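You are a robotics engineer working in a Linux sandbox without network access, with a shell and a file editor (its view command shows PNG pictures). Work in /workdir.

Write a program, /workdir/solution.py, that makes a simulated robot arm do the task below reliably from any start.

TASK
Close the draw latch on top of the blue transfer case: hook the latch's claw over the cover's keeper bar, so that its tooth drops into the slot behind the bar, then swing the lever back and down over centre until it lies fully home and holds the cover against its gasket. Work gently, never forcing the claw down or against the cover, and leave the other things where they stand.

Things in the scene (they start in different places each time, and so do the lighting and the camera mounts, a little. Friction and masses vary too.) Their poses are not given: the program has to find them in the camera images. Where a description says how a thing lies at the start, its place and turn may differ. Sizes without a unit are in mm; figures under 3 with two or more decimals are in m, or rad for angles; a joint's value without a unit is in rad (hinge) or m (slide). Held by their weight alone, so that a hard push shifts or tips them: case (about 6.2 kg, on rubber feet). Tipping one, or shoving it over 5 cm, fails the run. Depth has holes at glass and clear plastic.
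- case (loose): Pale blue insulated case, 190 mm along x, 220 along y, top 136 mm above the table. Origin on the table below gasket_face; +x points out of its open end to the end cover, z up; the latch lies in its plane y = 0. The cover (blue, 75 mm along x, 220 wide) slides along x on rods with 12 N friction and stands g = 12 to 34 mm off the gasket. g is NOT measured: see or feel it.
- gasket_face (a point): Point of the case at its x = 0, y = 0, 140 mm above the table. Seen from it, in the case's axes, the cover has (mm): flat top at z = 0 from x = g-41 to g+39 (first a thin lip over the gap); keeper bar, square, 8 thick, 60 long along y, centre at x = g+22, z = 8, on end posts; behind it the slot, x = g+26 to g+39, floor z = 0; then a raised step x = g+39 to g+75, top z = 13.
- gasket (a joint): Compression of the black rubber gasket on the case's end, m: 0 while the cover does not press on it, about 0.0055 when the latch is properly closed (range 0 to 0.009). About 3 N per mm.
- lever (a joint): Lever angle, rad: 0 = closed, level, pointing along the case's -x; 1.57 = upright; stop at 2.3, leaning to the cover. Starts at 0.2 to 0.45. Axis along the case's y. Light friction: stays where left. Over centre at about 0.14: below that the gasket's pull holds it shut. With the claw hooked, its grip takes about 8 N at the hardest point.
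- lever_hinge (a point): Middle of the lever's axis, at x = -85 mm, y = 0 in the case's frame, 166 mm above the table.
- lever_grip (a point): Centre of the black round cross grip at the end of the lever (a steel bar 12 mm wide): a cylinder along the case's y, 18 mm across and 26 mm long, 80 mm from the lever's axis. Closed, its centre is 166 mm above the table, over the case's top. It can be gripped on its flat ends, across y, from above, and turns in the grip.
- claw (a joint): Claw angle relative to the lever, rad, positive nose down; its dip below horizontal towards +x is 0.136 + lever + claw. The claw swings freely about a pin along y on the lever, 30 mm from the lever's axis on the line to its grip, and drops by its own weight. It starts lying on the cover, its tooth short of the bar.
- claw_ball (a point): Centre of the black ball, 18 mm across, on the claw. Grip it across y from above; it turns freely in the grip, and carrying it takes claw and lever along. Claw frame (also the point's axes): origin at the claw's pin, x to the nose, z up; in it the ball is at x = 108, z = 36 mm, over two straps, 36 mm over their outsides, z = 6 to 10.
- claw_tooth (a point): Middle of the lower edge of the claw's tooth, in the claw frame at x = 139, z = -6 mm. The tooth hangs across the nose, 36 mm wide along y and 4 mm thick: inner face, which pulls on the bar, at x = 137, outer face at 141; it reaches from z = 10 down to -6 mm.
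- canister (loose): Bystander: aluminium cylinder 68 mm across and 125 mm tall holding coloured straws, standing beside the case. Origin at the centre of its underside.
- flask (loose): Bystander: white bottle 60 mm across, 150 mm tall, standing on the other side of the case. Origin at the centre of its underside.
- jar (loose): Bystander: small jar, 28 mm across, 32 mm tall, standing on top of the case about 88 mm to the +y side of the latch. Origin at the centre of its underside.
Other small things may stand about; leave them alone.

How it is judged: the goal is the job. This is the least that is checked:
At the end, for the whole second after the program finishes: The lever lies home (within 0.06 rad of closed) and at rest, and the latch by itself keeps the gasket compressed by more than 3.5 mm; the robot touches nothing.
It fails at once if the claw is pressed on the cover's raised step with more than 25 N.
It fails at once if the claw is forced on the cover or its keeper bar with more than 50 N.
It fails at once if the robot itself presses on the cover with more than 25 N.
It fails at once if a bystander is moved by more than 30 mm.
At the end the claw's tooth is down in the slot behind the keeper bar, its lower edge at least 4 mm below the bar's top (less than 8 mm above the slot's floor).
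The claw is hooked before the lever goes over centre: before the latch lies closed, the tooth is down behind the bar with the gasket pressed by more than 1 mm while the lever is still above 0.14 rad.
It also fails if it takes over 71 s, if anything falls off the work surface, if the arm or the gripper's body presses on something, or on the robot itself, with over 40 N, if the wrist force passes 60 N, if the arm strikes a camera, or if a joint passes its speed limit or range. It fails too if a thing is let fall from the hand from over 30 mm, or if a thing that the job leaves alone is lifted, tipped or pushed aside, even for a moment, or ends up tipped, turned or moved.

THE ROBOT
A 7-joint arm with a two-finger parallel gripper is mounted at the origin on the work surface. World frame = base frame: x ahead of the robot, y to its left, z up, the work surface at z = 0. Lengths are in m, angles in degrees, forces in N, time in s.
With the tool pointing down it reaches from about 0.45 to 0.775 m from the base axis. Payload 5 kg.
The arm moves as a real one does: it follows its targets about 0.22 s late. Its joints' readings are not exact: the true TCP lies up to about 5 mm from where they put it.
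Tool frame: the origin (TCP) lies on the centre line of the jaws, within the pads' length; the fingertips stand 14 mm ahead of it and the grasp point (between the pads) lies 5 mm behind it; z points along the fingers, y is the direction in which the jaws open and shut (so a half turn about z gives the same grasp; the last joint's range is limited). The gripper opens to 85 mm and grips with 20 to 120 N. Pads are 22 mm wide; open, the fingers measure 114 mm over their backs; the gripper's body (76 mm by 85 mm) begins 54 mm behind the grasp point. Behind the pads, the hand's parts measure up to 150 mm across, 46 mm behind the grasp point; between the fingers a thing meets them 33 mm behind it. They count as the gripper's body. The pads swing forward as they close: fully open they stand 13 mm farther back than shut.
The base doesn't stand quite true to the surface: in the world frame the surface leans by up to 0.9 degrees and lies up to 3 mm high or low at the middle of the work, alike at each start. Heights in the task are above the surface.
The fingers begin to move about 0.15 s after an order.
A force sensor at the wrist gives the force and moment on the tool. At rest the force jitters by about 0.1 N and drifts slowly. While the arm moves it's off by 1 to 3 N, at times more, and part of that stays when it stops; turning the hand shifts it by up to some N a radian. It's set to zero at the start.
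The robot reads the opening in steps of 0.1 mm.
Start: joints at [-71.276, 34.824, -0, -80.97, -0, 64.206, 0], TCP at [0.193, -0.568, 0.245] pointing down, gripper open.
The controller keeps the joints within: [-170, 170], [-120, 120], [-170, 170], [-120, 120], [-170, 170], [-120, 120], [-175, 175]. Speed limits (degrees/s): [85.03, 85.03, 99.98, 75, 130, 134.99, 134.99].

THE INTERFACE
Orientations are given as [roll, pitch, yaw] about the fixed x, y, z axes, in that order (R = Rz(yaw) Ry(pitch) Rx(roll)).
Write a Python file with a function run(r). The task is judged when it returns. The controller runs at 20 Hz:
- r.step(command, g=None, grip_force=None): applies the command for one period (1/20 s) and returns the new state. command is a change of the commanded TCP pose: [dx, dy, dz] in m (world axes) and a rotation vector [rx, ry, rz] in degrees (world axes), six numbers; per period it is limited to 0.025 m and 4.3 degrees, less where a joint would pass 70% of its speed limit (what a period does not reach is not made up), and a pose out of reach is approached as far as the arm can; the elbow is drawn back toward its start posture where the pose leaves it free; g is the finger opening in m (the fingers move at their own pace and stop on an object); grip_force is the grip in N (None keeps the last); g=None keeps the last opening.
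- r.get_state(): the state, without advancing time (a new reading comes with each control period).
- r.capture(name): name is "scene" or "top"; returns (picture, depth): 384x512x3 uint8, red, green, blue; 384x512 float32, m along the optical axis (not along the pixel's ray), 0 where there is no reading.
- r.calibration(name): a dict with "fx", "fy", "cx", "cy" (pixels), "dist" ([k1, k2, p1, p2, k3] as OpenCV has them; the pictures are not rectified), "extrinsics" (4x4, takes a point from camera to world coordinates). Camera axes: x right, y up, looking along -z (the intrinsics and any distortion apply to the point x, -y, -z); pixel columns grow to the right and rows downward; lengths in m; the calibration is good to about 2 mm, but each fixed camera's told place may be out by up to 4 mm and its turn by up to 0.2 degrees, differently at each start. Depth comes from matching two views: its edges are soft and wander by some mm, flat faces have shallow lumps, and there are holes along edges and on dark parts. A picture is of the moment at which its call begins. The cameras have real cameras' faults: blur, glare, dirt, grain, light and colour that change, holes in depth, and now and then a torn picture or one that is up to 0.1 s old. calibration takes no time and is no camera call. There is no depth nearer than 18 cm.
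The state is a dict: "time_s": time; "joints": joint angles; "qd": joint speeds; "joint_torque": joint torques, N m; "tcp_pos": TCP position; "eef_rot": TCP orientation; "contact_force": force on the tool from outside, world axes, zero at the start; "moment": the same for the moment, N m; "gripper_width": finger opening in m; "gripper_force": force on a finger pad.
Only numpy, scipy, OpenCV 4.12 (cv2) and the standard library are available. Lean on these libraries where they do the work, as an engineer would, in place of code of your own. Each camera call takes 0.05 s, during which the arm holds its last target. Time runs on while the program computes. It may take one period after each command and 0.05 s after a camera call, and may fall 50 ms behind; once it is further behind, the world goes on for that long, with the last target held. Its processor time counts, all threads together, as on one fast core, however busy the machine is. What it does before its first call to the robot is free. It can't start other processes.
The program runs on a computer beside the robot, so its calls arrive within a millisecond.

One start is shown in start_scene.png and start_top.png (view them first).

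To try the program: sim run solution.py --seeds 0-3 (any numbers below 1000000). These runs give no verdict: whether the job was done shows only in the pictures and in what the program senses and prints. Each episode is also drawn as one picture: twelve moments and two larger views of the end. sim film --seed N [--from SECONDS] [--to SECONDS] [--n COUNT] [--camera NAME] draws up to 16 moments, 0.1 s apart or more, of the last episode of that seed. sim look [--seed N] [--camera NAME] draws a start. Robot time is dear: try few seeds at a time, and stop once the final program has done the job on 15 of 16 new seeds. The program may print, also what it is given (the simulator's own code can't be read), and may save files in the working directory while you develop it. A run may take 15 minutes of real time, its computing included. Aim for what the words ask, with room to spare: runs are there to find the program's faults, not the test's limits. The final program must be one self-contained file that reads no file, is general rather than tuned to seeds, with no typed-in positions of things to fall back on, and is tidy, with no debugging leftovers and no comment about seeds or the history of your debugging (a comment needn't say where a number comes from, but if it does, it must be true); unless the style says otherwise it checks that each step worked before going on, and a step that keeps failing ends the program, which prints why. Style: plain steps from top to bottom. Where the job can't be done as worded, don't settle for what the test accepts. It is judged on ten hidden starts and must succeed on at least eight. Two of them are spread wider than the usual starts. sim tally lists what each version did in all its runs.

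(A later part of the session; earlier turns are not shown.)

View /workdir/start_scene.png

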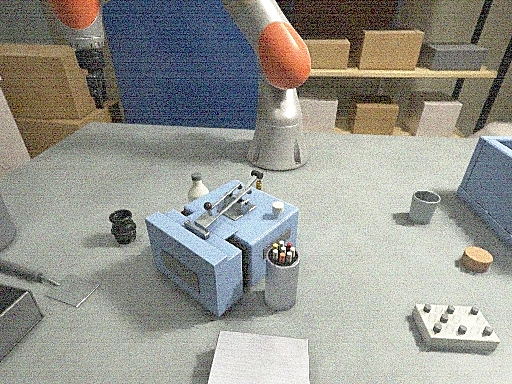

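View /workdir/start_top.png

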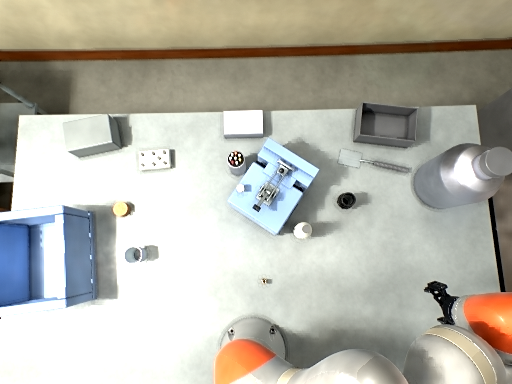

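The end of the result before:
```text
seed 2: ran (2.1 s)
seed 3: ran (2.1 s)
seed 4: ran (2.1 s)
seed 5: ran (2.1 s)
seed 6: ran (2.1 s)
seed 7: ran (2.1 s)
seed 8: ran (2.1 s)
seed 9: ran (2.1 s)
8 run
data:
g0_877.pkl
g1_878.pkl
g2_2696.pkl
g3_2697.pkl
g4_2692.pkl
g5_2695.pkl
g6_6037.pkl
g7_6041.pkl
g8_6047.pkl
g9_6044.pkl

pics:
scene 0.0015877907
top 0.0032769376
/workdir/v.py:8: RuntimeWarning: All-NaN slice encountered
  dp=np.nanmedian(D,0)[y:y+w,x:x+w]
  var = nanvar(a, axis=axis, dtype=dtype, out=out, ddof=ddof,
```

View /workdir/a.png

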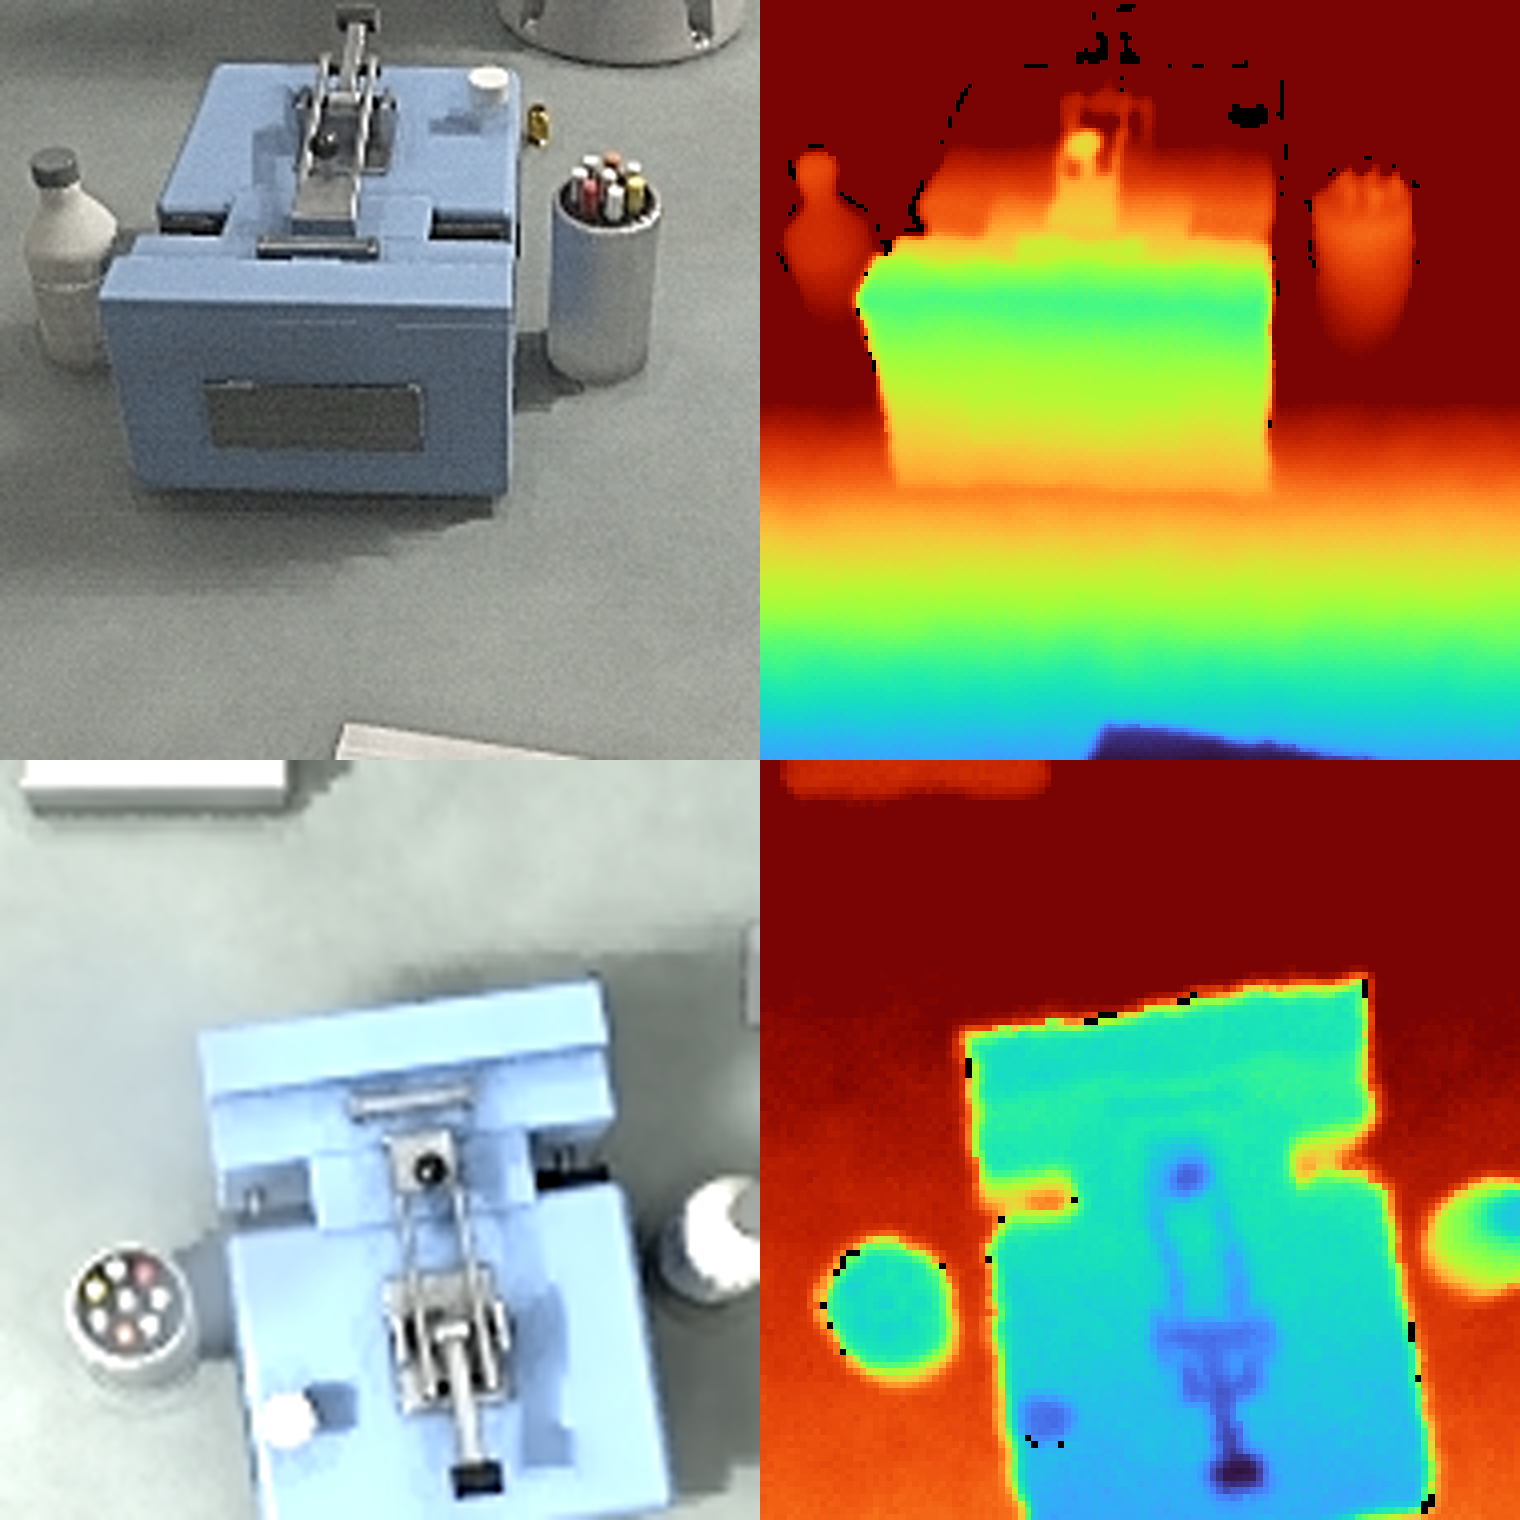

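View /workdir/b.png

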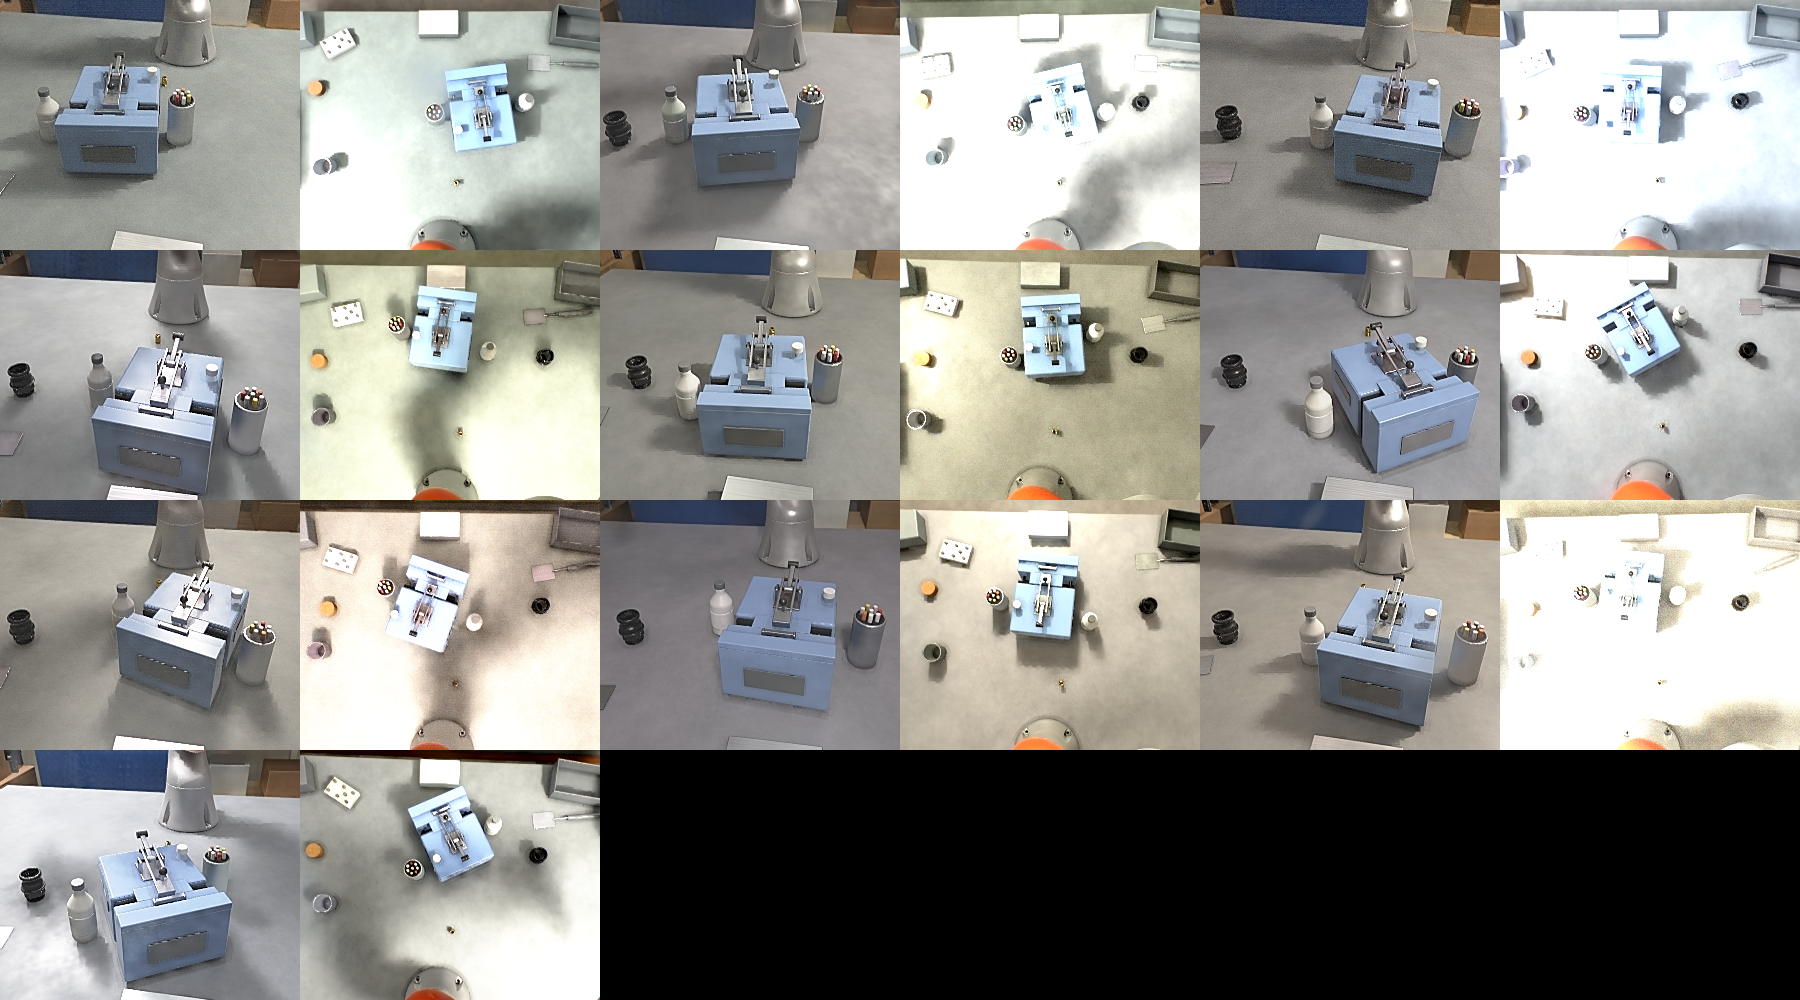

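```bash
cd /workdir; cat > per.py <<'E'
import numpy as np, cv2, pickle, glob, time, warnings
from scipy.optimize import least_squares
warnings.simplefilter('ignore')
def load(f):
    d=pickle.load(open(f,'rb')); V={}
    for n in ('scene','top'):
        c=d['cal'][n]
        K=np.array([[c['fx'],0,c['cx']],[0,c['fy'],c['cy']],[0,0,1]])
        uv=np.stack(np.meshgrid(np.arange(512.),np.arange(384.)),-1)
        xy=cv2.undistortPoints(uv.reshape(-1,1,2),K,c['dist']).reshape(384,512,2)
        T=c['extrinsics']
        rays=np.dstack([xy[...,0],-xy[...,1],-np.ones((384,512))])@T[:3,:3].T
        D=np.array([b for a,b in d[n]]);D[D==0]=np.nan
        D=np.nanmedian(D,0)
        V[n]=dict(K=K,dist=c['dist'],T=T,rays=rays,o=T[:3,3],D=D,P=T[:3,3]+rays*D[...,None],im=np.median([a for a,b in d[n]],0).astype(np.uint8))
    return V
def table(P):
    p=P[::4,::4].reshape(-1,3); p=p[(abs(p[:,2])<.03)&(np.hypot(p[:,0]-.55,p[:,1])<.4)]
    A=np.c_[p[:,:2],np.ones(len(p))];k=np.ones(len(p),bool)
    for t in (.01,.005,.004,.004):
        c=np.linalg.lstsq(A[k],p[k,2],rcond=None)[0];k=abs(A@c-p[:,2])<t
    return c
if __name__=='__main__':
  out=[]
  for f in sorted(glob.glob('data/g*.pkl')):
    V=load(f)
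    cs={n:table(V[n]['P']) for n in V}
    print(f,[(np.degrees(c[:2]).round(2),round((c@[.6,0,1])*1e3,1)) for c in cs.values()])
    P=V['top']['P'];h=P[...,2]-P[...,:2]@cs['top'][:2]-cs['top'][2]
    m=cv2.morphologyEx(((h>.12)&(h<.23)).astype(np.uint8),cv2.MORPH_OPEN,np.ones((9,9)))
    n,l,s,_=cv2.connectedComponentsWithStats(m)
    k=min(range(1,n),key=lambda i:abs(s[i,4]-5000))
    (cx,cy),(a,b),an=cv2.minAreaRect(P[l==k][:,:2].astype(np.float32))
    if a<b: an+=90;a,b=b,a
    an=(an+90)%180-90
    print('   ',round(cx,3),round(cy,3),round(a,3),round(b,3),an)
    t=np.radians(an);R=np.array([[np.cos(t),np.sin(t)],[-np.sin(t),np.cos(t)]])
    im=np.zeros((450,900,3),np.uint8)
    for n,col in (('top',(0,255,0)),('scene',(0,128,255))):
        P=V[n]['P'].reshape(-1,3);P=P[np.isfinite(P[:,0])];q=(P[:,:2]-[cx,cy])@R.T;z=P[:,2]-P[:,:2]@cs[n][:2]-cs[n][2]
        k=abs(q[:,1])<.012
        for x,zz in zip(q[k,0],z[k]): cv2.circle(im,(int(450+x*2500),int(440-(zz-.06)*2500)),1,col,-1)
    for zz in (.136,.153,.1875): im[int(440-(zz-.06)*2500)]|=70
    out.append(im)
  cv2.imwrite('a.png',np.vstack([np.hstack(out[i:i+2]) for i in (0,2,4)]))
E
python3 per.py
```

View /workdir/a.png

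```text
data/g0_877.pkl [(array([ 0.28, -0.05]), np.float64(5.9)), (array([ 0.48, -0.14]), np.float64(2.3))]
    0.533 -0.137 0.293 0.216 6.43976354598999
data/g1_878.pkl [(array([ 0.48, -0.05]), np.float64(-0.3)), (array([0.44, 0.02]), np.float64(1.3))]
    0.532 -0.05 0.284 0.214 12.742143630981445
data/g2_2696.pkl [(array([ 0.38, -0.22]), np.float64(2.0)), (array([ 0.48, -0.2 ]), np.float64(-4.2))]
    0.539 0.05 0.281 0.214 -3.6815109252929688
data/g3_2697.pkl [(array([ 0.35, -0.13]), np.float64(4.3)), (array([ 0.4, -0.2]), np.float64(1.9))]
    0.362 0.734 0.355 0.267 7.389274597167969
data/g4_2692.pkl [(array([0.52, 0.05]), np.float64(2.8)), (array([ 0.63, -0.15]), np.float64(7.7))]
    0.621 -0.032 0.298 0.213 4.653407096862793
data/g5_2695.pkl [(array([ 0.49, -0.24]), np.float64(-0.1)), (array([ 0.48, -0.28]), np.float64(4.2))]
    0.364 0.739 0.358 0.266 5.851653575897217
data/g6_6037.pkl [(array([ 0.49, -0.17]), np.float64(2.6)), (array([ 0.51, -0.34]), np.float64(-0.7))]
    1.323 -0.039 1.999 0.016 -89.93907318636775
data/g7_6041.pkl [(array([ 0.32, -0.15]), np.float64(2.8)), (array([ 0.63, -0.2 ]), np.float64(-0.3))]
    0.576 0.018 0.306 0.22 -3.1791458129882812
data/g8_6047.pkl [(array([ 0.53, -0.  ]), np.float64(2.1)), (array([ 0.56, -0.18]), np.float64(2.4))]
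    0.608 0.051 0.291 0.215 -7.119560241699219
data/g9_6044.pkl [(array([ 0.55, -0.33]), np.float64(-0.8)), (array([ 0.48, -0.19]), np.float64(-1.9))]
    1.325 -0.362 1.393 0.018 89.71170043945312
```

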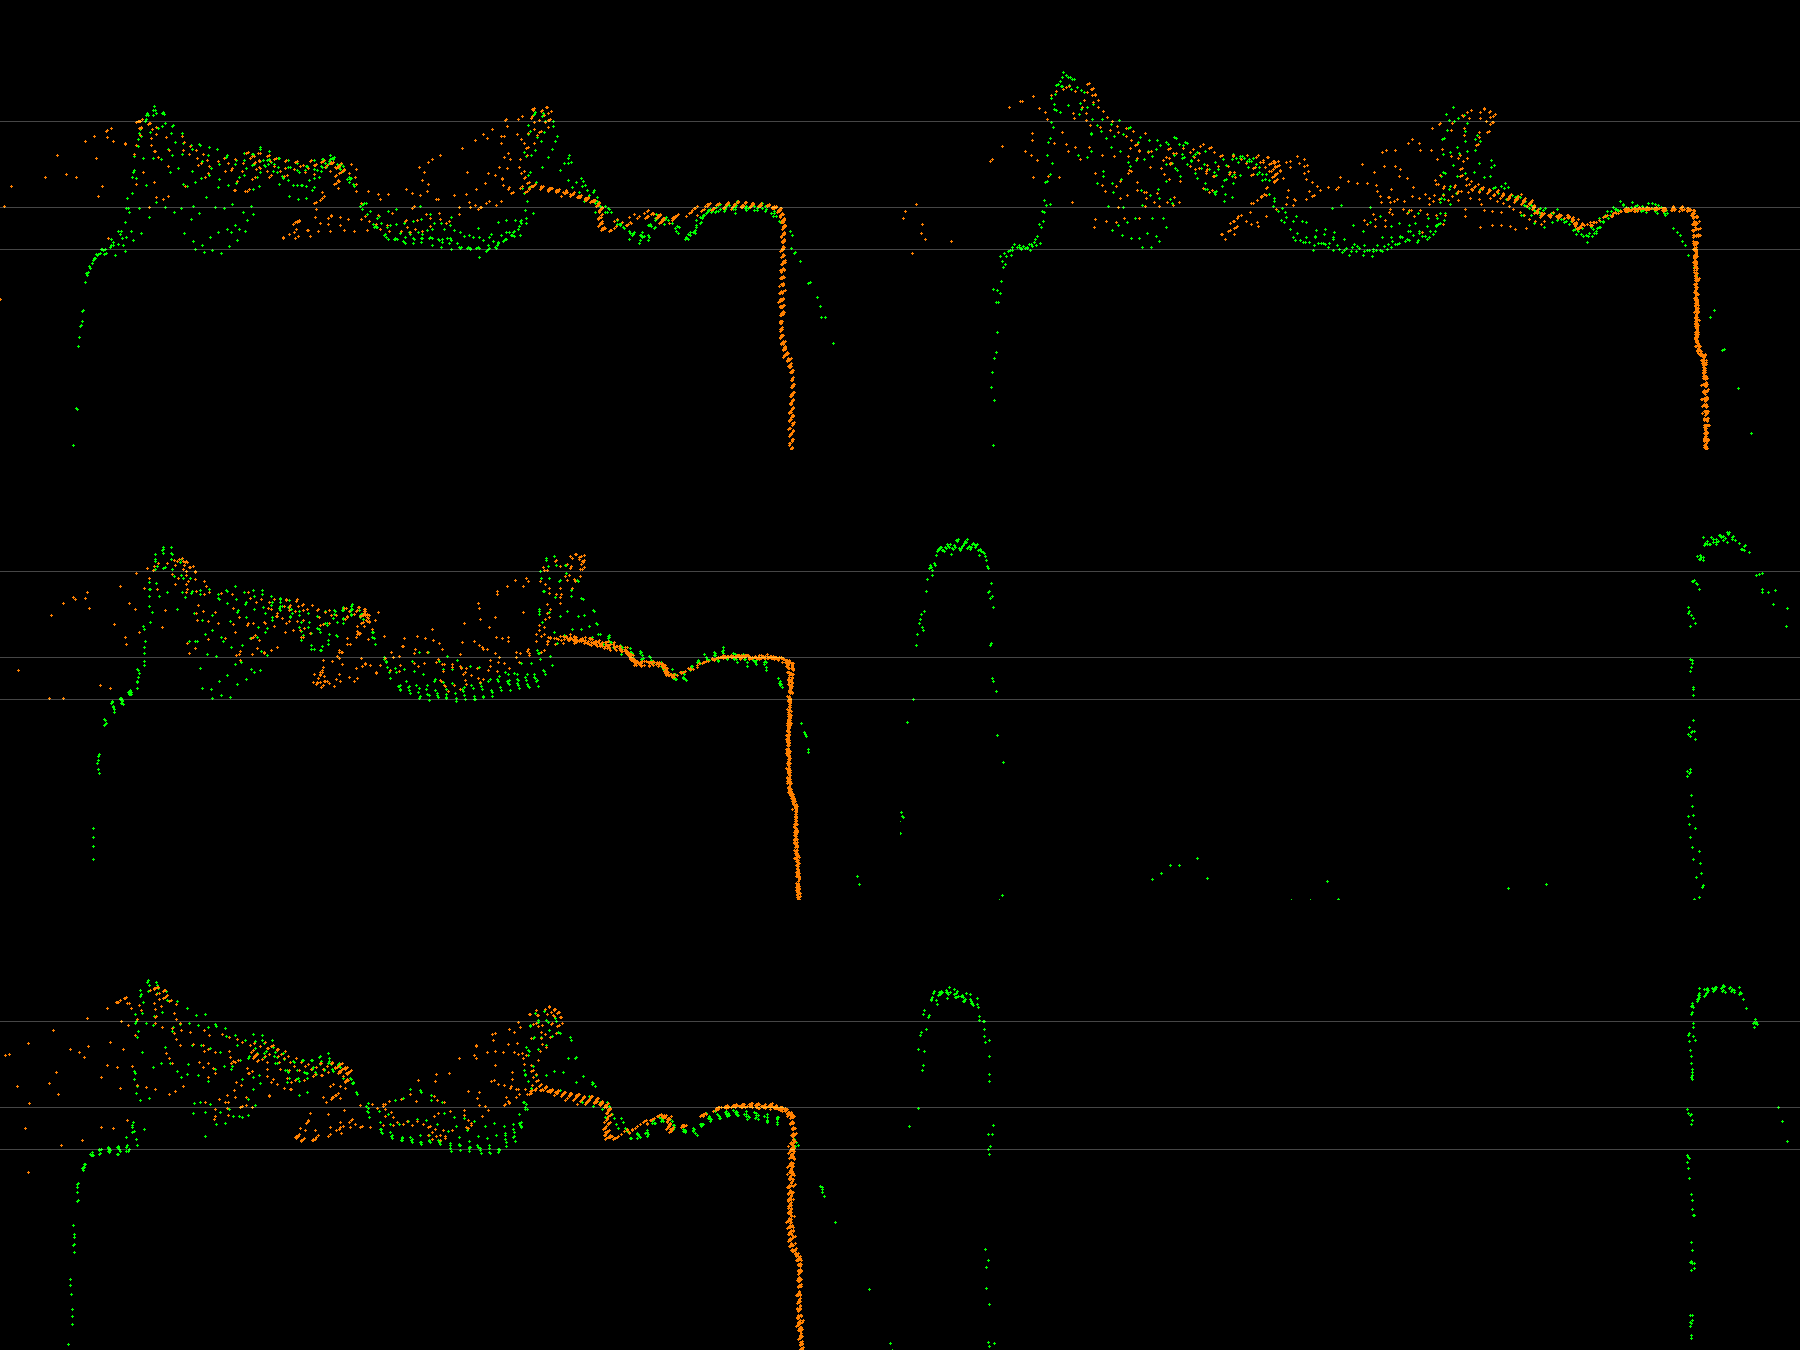

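```bash
cd /workdir; cat > fit.py <<'E'
from per import *
HINGE=np.array([-.085,.166])
def rot(d): return np.array([[np.cos(d),np.sin(d)],[-np.sin(d),np.cos(d)]])
def on_lever(th,r): return HINGE+r*np.array([-np.cos(th),np.sin(th)])
def rest_dip(th): return np.arcsin((on_lever(th,.03)[1]-.14)/np.hypot(.139,.006))-np.arctan2(.006,.139)
def ball(th): return on_lever(th,.03)+rot(rest_dip(th))@[.108,.036]
def coarse(v):
    P=v['P'].reshape(-1,3);P=P[np.isfinite(P[:,0])];c=v['tab'];h=P[:,2]-P[:,:2]@c[:2]-c[2]
    s=.005;N=240;org=np.array([0,-.6])
    ij=np.round((P[:,:2]-org)/s).astype(int);k=((ij>=0)&(ij<N)).all(1)
    H=np.zeros((N,N),np.float32);np.maximum.at(H,(ij[k,1],ij[k,0]),np.clip(h[k],0,.25))
    H=cv2.morphologyEx(H,cv2.MORPH_CLOSE,np.ones((2,2)))
    u=np.arange(-44,45)*s;X,Y=np.meshgrid(u,u);best=[]
    for a in np.radians(np.arange(-180,180,5)):
        x=X*np.cos(a)+Y*np.sin(a)-.05;y=abs(-X*np.sin(a)+Y*np.cos(a))
        T=np.zeros_like(x);ins=(x>-.195)&(x<.098)&(y<.11)
        T[ins]=.138;T[ins&(x>.062)]=.153;T[(x>0)&(x<.02)&(y>.055)]=.03;T[(y<.02)&(x>-.17)&(x<.02)]=.17
        M=(x>-.22)&(x<.123)&(y<.13)
        e=cv2.matchTemplate(H,T.astype(np.float32),cv2.TM_SQDIFF,mask=M.astype(np.float32))/M.sum()
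        mn,_,loc,_=cv2.minMaxLoc(e)
        p=org+(np.array(loc)+44)*s+.05*np.array([np.cos(a),np.sin(a)])
        best.append((mn**.5,*p,a))
    best.sort();alt=[b for b in best if abs((b[3]-best[0][3]+np.pi)%(2*np.pi)-np.pi)>.5][0]
    return best[0],alt
def frame(v,x,y,a,dz=0):
    c=v['tab'];z=np.array([-c[0],-c[1],1]);z/=np.linalg.norm(z)
    ex=np.array([np.cos(a),np.sin(a),0]);ex[2]=ex[:2]@c[:2];ex/=np.linalg.norm(ex)
    return np.c_[ex,np.cross(z,ex),z],np.array([x,y,c@[x,y,1]+dz])
def box(o,d,lo,hi):
    with np.errstate(all='ignore'):
        t0=[(np.float32(lo[i]-o[i]))/d[i] for i in range(3)];t1=[np.float32(hi[i]-o[i])/d[i] for i in range(3)]
    a=np.maximum.reduce([np.minimum(p,q) for p,q in zip(t0,t1)]);b=np.minimum.reduce([np.maximum(p,q) for p,q in zip(t0,t1)])
    return np.where(a<b,a,np.float32(9))
def render(v,p,rays):
    x,y,a,dz,g,th,back,w,front=p
    R,t=frame(v,x,y,a,dz);o=(v['o']-t)@R;d=np.moveaxis(rays@R.astype(np.float32),-1,0).copy()
    D=np.float32(-o[2]-dz)/d[2]
    for lo,hi in (((back,-w,.005),(front,w,.136)),((g,-w,.005),(g+.075,w,.14)),((g+.039,-w,.13),(g+.075,w,.153)),((g-.041,-.055,.137),(g,.055,.14)),((g+.018,-.03,.14),(g+.026,.03,.152)),((-.115,-.028,.13),(-.06,.028,.16))):
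        D=np.minimum(D,box(o,d,lo,hi))
    for org,ang,bs in ((HINGE,th,(((-.08,-.006,-.004),(0,.006,.004)),((-.088,-.013,-.008),(-.072,.013,.008)))),
        (on_lever(th,.03),rest_dip(th),(((0,.014,.004),(.141,.018,.01)),((0,-.018,.004),(.141,-.014,.01)),((.1,-.018,.004),(.141,.018,.01)),((.1005,-.0075,.0285),(.1155,.0075,.0435))))):
        c,s=np.float32(np.cos(ang)),np.float32(np.sin(ang));q=o[[0,2]]-org
        o2=(c*q[0]-s*q[1],o[1],s*q[0]+c*q[1]);d2=(c*d[0]-s*d[2],d[1],s*d[0]+c*d[2])
        for lo,hi in bs: D=np.minimum(D,box(o2,d2,lo,hi))
    return D
def proj(v,P):
    q=(np.atleast_2d(P)-v['o'])@v['T'][:3,:3]*[1,-1,-1]
    return cv2.projectPoints(q,np.zeros(3),np.zeros(3),v['K'],v['dist'])[0].reshape(-1,2)
def fit(v,p,free,sig=1.0,it=12):
    R,t=frame(v,*p[:3]);c=np.array([[x,y,z] for x in(-.22,.125) for y in(-.13,.13) for z in(0,.2)])@R.T+t
    uv=proj(v,c);u0,v0=np.maximum(uv.min(0).astype(int),0);u1,v1=uv.max(0).astype(int)
    rays=cv2.resize(v['rays'][v0:v1,u0:u1].astype(np.float32),None,fx=2,fy=2);D=v['D'][v0:v1,u0:u1];ok=np.isfinite(D)
    f=lambda p:cv2.GaussianBlur(cv2.resize(render(v,p,rays),None,fx=.5,fy=.5,interpolation=cv2.INTER_AREA),(0,0),sig)
    st=np.array([.001,.001,.008,.001,.001,.02,.001,.001,.001]);p=np.array(p,float)
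    for i in range(it):
        m=f(p);e=(D-m)[ok]
        gr=np.hypot(*np.gradient(m))[ok];s=np.hypot(.002,.6*gr)
        J=np.array([((f(p+np.eye(9)[k]*st[k])-f(p-np.eye(9)[k]*st[k]))/2)[ok] for k in free]).T
        w=1/s/np.sqrt(1+(e/s/(2 if i>3 else 5))**2)
        p[free]+=np.linalg.lstsq(J*w[:,None],e*w,rcond=None)[0]*st[free]*1.3
    return p,D-f(p)
if __name__=='__main__':
  out=[];res={}
  for fn in sorted(glob.glob('data/g*.pkl')):
    V=load(fn)
    for v in V.values(): v['tab']=table(v['P'])
    t=time.process_time();b,alt=coarse(V['top']);print(fn,np.round(b,3),np.round(alt,3),time.process_time()-t)
    row=[]
    for n in ('top','scene'):
        v=V[n];p,e=fit(v,[b[1],b[2],b[3],0,.023,.32,-.195,.11,-.005],list(range(9)));res[fn,n]=p
        print('   ',n,(p*[1e3,1e3,57.3,1e3,1e3,1,1e3,1e3,1e3]).round(2).tolist())
        row.append(cv2.resize(cv2.applyColorMap(np.nan_to_num(np.clip(e/.03+.5,0,1)*255).astype(np.uint8),cv2.COLORMAP_TURBO),(400,400),interpolation=0))
    out.append(np.hstack(row))
  cv2.imwrite('a.png',np.vstack([np.hstack(out[i:i+2]) for i in (0,2,4)]));pickle.dump(res,open('res.pkl','wb'))
E
python3 fit.py
```

View /workdir/a.png

```text
data/g0_877.pkl [ 0.032  0.585 -0.131  0.087] [ 0.036  0.49  -0.139 -3.054] 0.280627003
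    top [574.13, -130.19, 7.49, -0.0, 22.78, 0.24, -188.88, 109.54, -1.96]
    scene [570.35, -131.95, 7.45, -0.18, 21.47, 0.2, -189.08, 109.03, -10.71]
data/g1_878.pkl [ 0.032  0.583 -0.037  0.262] [ 0.034  0.492 -0.058 -2.88 ] 0.36160804499999966
    top [578.17, -40.24, 12.98, 0.11, 14.84, 0.38, -189.49, 108.92, -2.39]
    scene [584.24, -47.49, 12.74, -0.25, 13.83, 0.39, -184.89, 109.19, -12.45]
data/g2_2696.pkl [ 0.034  0.59   0.051 -0.087] [0.034 0.495 0.059 3.054] 0.2628437019999996
    top [587.83, 45.98, -3.42, 0.53, 12.03, 0.27, -190.99, 109.9, -3.13]
    scene [588.94, 44.62, -3.14, 0.08, 11.99, 0.27, -189.49, 108.98, -12.35]
data/g3_2697.pkl [ 0.032  0.7    0.026 -0.087] [0.036 0.605 0.034 3.054] 0.32558077999999924
    top [691.4, 15.04, -6.95, -0.45, 22.39, 0.35, -189.68, 108.66, -5.12]
    scene [692.97, 18.13, -6.96, -0.03, 22.71, 0.34, -183.94, 109.37, -5.88]
data/g4_2692.pkl [ 0.031  0.67  -0.026  0.087] [ 0.036  0.57  -0.034 -3.054] 0.263069999999999
    top [661.87, -30.29, 4.25, -0.4, 23.22, 0.35, -190.52, 108.86, -4.37]
    scene [660.0, -27.54, 4.89, -1.03, 23.58, 0.37, -185.93, 108.44, -8.03]
data/g5_2695.pkl [0.03  0.663 0.085 0.524] [ 0.032  0.582  0.035 -2.618] 0.3269802800000008
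    top [658.84, 78.74, 30.47, 0.06, 11.67, 0.28, -191.82, 109.21, -5.08]
    scene [656.7, 80.33, 30.55, 0.36, 14.15, 0.31, -185.31, 109.43, -9.58]
data/g6_6037.pkl [ 0.037  0.597  0.043 -0.349] [0.042 0.508 0.077 2.793] 0.2933056670000056
    top [586.78, 42.24, -18.13, -0.15, 33.03, 0.32, -191.38, 109.91, -2.75]
    scene [590.49, 43.79, -18.49, -0.09, 32.78, 0.36, -185.5, 108.97, -7.34]
data/g7_6041.pkl [ 0.035  0.625  0.021 -0.087] [0.041 0.53  0.029 3.054] 0.27101535799999965
    top [616.75, 13.97, -4.85, 0.24, 30.49, 0.25, -192.28, 110.79, -3.97]
    scene [616.53, 17.93, -4.92, -0.19, 30.92, 0.35, -185.06, 109.34, -5.02]
data/g8_6047.pkl [ 0.032  0.659  0.046 -0.175] [0.035 0.566 0.064 2.967] 0.28573637499999904
    top [652.03, 43.94, -8.05, 0.14, 19.81, 0.34, -189.02, 109.25, -1.83]
    scene [646.5, 46.22, -7.99, 0.01, 19.8, 0.35, -186.28, 109.44, -9.9]
data/g9_6044.pkl [ 0.031  0.67  -0.009  0.436] [ 0.034  0.585 -0.051 -2.705] 0.2801727159999956
    top [662.76, -13.05, 25.9, 0.83, 18.75, 0.28, -190.9, 110.14, -2.63]
    scene [664.86, -11.5, 26.24, 0.3, 17.76, 0.32, -186.77, 109.78, -10.03]
```

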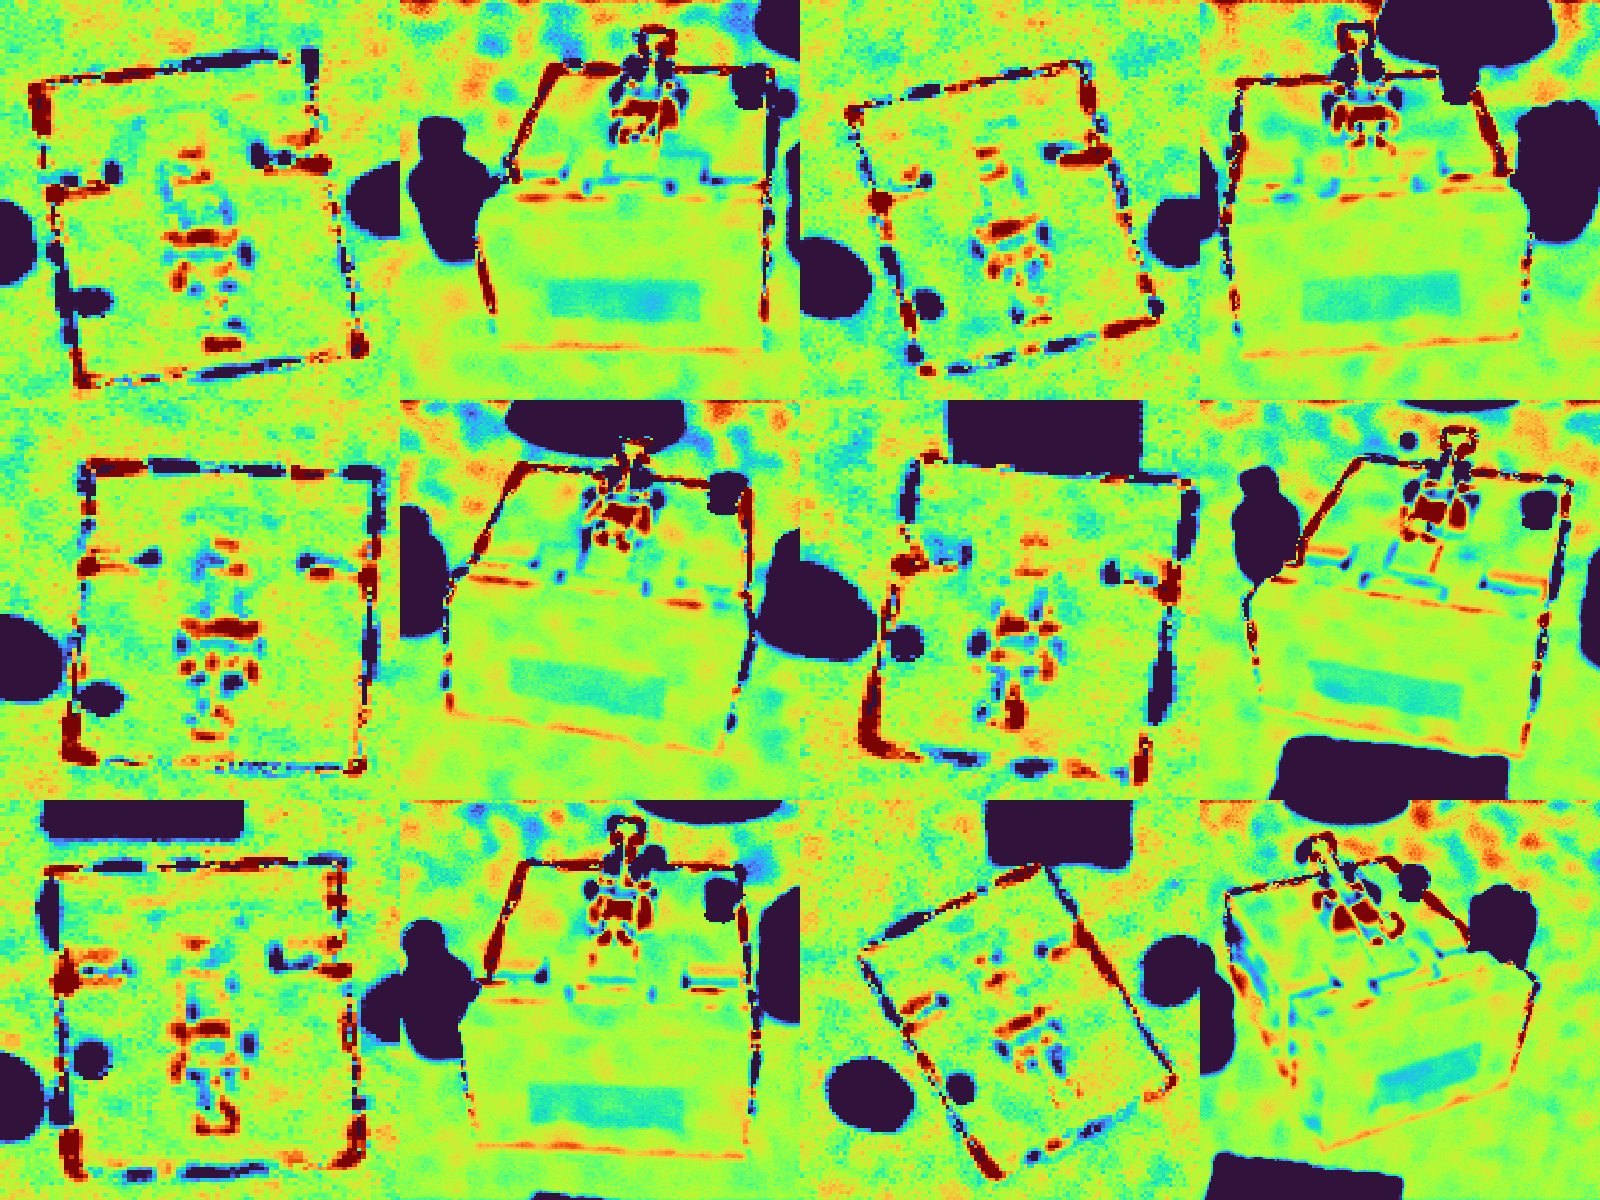

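```bash
cd /workdir; cat > ov.py <<'E'
from fit import *
res=pickle.load(open('res.pkl','rb'));out=[];Hs=[]
for fn in sorted(glob.glob('data/g*.pkl')):
    V=load(fn);row=[]
    for n in V:
        v=V[n];v['tab']=table(v['P']);p=res[fn,n];R,t=frame(v,*p[:4]);g,th=p[4:6]
        b=ball(th);gr=on_lever(th,.08)
        pts=np.array([[b[0],0,b[1]],[gr[0],0,gr[1]],[g+.022,.03,.152],[g+.022,-.03,.152],[g+.075,.11,.153],[g+.075,-.11,.153],[g+.039,.11,.153],[g+.039,-.11,.153],[-.19,.11,.136],[-.19,-.11,.136]])@R.T+t
        uv=proj(v,pts);c=proj(v,R@[-.04,0,.16]+t)[0].astype(int);w=50 if n=='top' else 62;s=500/(2*w)
        im=cv2.resize(v['im'][c[1]-w:c[1]+w,c[0]-w:c[0]+w,::-1],(500,500),interpolation=cv2.INTER_CUBIC)
        for q in uv: cv2.circle(im,tuple(np.round((q-c+w+.5)*s-.5).astype(int)),2,(0,0,255),-1)
        row.append(im)
        if n=='top':
            from scipy.interpolate import griddata
            Q=(v['P'].reshape(-1,3)-t)@R;Q=Q[(abs(Q[:,1])<.13)&(abs(Q[:,0]+.05)<.2)&(Q[:,2]>.1)]
            X,Y=np.meshgrid(np.arange(-.2,.05,.001),np.arange(-.08,.08,.001));Hs.append(griddata(Q[:,:2],Q[:,2],(X,Y)))
    out.append(np.hstack(row))
cv2.imwrite('a.png',np.vstack([np.hstack(out[i:i+2]) for i in (0,4,6)]))
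H=np.nanmean(Hs,0);np.set_printoptions(linewidth=250);print(np.arange(-200,50,6));print((H[40:121:4,::6]*1e3-136).round().astype(int))
E
python3 ov.py; sim look --seed 5 --camera foo
```

View /workdir/a.png

```text
[-200 -194 -188 -182 -176 -170 -164 -158 -152 -146 -140 -134 -128 -122 -116 -110 -104  -98  -92  -86  -80  -74  -68  -62  -56  -50  -44  -38  -32  -26  -20  -14   -8   -2    4   10   16   22   28   34   40   46]
[[-9223372036854775808 -9223372036854775808                  -13                   -2                   -1                    0                   -1                    0                    0                    0                    0
                     0                    0                    0                   -1                    0                    0                    1                    2                    2                    2                    1
                     0                    0                    0                    0                    0                    0                    1                    1                    2                    3                    3
                     3                    3                    3                    3                    3                    4                    4                    5                    6]
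 [-9223372036854775808 -9223372036854775808                  -13                   -2                   -1                   -1                   -1                    0                    0                    0                    0
                     0                    0                    0                    0                    1                    1                    3                    5                    7                    6                    4
                     3                    1                    0                    0                    0                    1                    1                    1                    2                    3                    3
                     3                    3                    3                    3                    4                    4                    6                    7                    7]
 [-9223372036854775808 -9223372036854775808                  -14                   -2                   -2                   -1                    0                    0                    0                    0                    1
                     0                    0                    1                    1                    2                    3                    6                   12                   16                   14                   11
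                     6                    2                    1                    1                    0                    1                    1                    1                    3                    3                    3
                     3                    3                    3                    4                    4                    5                    7                    9                    9]
 [-9223372036854775808 -9223372036854775808                  -14                   -2                   -1                    0                    0                    1                    1                    0                    0
                     0                    1                    2                    3                    5                    7                   12                   20                   26                   23                   17
                    10                    6                    3                    3                    2                    2                    2                    3                    4                    4                    4
                     3                    4                    4                    4                    4                    5                    7                   10                   10]
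 [-9223372036854775808 -9223372036854775808                  -14                   -2                   -1                    0                    2                    3                    2                    1                    1
                     0                    1                    2                    7                   11                   12                   16                   24                   30                   26                   21
                    14                    9                    8                    6                    5                    5                    5                    7                    7                    6                    6
                     5                    6                    6                    6                    7                    6                    8                    9                   10]
 [-9223372036854775808 -9223372036854775808                  -15                   -2                   -1                    1                    5                    6                    6                    4                    1
                     1                    1                    4                   13                   21                   20                   21                   27                   32                   28                   22
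                    17                   14                   13                   11                    9                    9                   10                   11                   12                   11                   11
                    11                   12                   12                   12                   10                    9                    8                    9                   10]
 [-9223372036854775808 -9223372036854775808                  -15                   -2                    0                    2                   10                   14                   12                    7                    3
                     3                    3                    7                   20                   31                   28                   26                   31                   35                   29                   23
                    19                   18                   17                   13                   13                   13                   13                   14                   15                   14                   16
                    20                   21                   20                   17                   15                   11                    9                    9                   10]
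 [-9223372036854775808 -9223372036854775808                  -16                   -2                    0                    4                   21                   26                   21                   12                    7
                     7                    7                   11                   26                   36                   28                   24                   29                   35                   29                   21
                    16                   15                   14                   11                   10                   11                   11                   11                   12                   12                   17
                    26                   29                   26                   23                   18                   13                   10                    9                   10]
 [-9223372036854775808 -9223372036854775808                  -16                   -2                    0                    9                   42                   48                   36                   21                   15
                    15                   15                   19                   31                   35                   28                   25                   30                   35                   29                   19
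                    12                   10                   10                    8                    7                    7                    6                    6                    6                    7                   17
                    37                   39                   33                   25                   20                   14                   10                    9                    9]
 [-9223372036854775808 -9223372036854775808                  -18                   -1                    1                   12                   52                   60                   49                   34                   27
                    26                   27                   29                   38                   38                   32                   31                   34                   35                   29                   18
                     9                    7                    6                    5                    4                    3                    2                    2                    3                    4                   24
                    50                   47                   37                   28                   20                   14                    9                    9                    9]
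 [-9223372036854775808 -9223372036854775808                  -19                   -1                    1                   14                   57                   62                   56                   47                   43
                    42                   40                   39                   41                   39                   35                   34                   36                   36                   29                   17
                     8                    5                    4                    4                    2                    1                    1                    1                    2                    4                   34
                    54                   49                   39                   28                   20                   13                    9                    9                    9]
 [-9223372036854775808 -9223372036854775808                  -19                   -1                    1                   11                   55                   61                   53                   44                   40
                    39                   37                   36                   39                   37                   32                   30                   34                   35                   29                   17
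                     8                    5                    4                    3                    2                    1                    1                    2                    2                    4                   33
                    50                   46                   36                   27                   19                   13                    9                    9                    9]
 [-9223372036854775808 -9223372036854775808                  -20                   -1                    1                    9                   46                   55                   44                   31                   24
                    23                   22                   23                   33                   34                   26                   24                   30                   35                   28                   17
                    10                    8                    8                    7                    5                    4                    4                    4                    5                    6                   25
                    39                   38                   32                   24                   18                   12                    9                    9                    9]
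 [-9223372036854775808 -9223372036854775808                  -18                   -1                    1                    6                   27                   38                   31                   20                   14
                    12                   11                   13                   29                   33                   26                   24                   30                   35                   29                   20
                    14                   13                   14                   12                   10                   11                   10                    9                   10                   11                   22
                    29                   28                   25                   21                   17                   12                    9                    9                    9]
 [-9223372036854775808 -9223372036854775808                  -19                   -2                    1                    4                   16                   22                   20                   11                    7
                     5                    5                    7                   23                   32                   27                   26                   30                   34                   29                   23
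                    19                   19                   18                   16                   15                   15                   14                   14                   14                   15                   20
                    21                   20                   18                   16                   13                   10                    9                    9                    9]
 [-9223372036854775808 -9223372036854775808                  -20                   -1                    1                    2                    8                   11                   11                    6                    3
                     2                    2                    4                   15                   23                   21                   23                   28                   32                   28                   22
                    19                   17                   16                   14                   12                   11                   11                   11                   12                   12                   13
                    14                   13                   11                    9                    9                    8                    8                    8                    9]
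 [-9223372036854775808 -9223372036854775808                  -19                   -1                    1                    1                    3                    5                    5                    3                    1
                     1                    0                    2                    8                   13                   13                   18                   26                   29                   27                   21
                    15                   12                    9                    8                    7                    6                    6                    6                    7                    7                    8
                     8                    7                    6                    5                    5                    5                    7                    9                    9]
 [-9223372036854775808 -9223372036854775808                  -19                   -1                    0                    1                    1                    2                    2                    1                    0
                     0                    0                    1                    4                    7                    8                   14                   21                   25                   23                   19
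                    12                    7                    5                    4                    3                    3                    2                    3                    3                    4                    4
                     4                    4                    4                    4                    3                    4                    7                    9                    9]
 [-9223372036854775808 -9223372036854775808                  -19                   -1                    1                    1                    1                    1                    0                    0                    0
                     0                   -1                    0                    1                    2                    3                    8                   14                   18                   17                   13
                     8                    4                    2                    1                    1                    1                    1                    2                    2                    2                    3
                     3                    3                    3                    4                    4                    5                    6                    8                    8]
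 [-9223372036854775808 -9223372036854775808                  -18                   -1                    1                    1                    1                    0                    0                    0                    0
                     0                   -1                    0                    0                    0                    1                    3                    6                    9                   10                    8
                     4                    2                    1                    0                    0                    0                    0                    0                    1                    2                    3
                     3                    3                    3                    4                    4                    4                    5                    6                    7]
 [-9223372036854775808 -9223372036854775808                  -18                   -1                    1                    1                    1                    1                    1                    0                    0
                     0                    0                    0                    0                    0                    0                    1                    2                    3                    5                    4
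                     2                    1                    0                    0                    1                    0                    0                    0                    1                    1                    2
                     3                    3                    4                    4                    4                    4                    4                    5                    5]]
refused: cameras: scene, top
```

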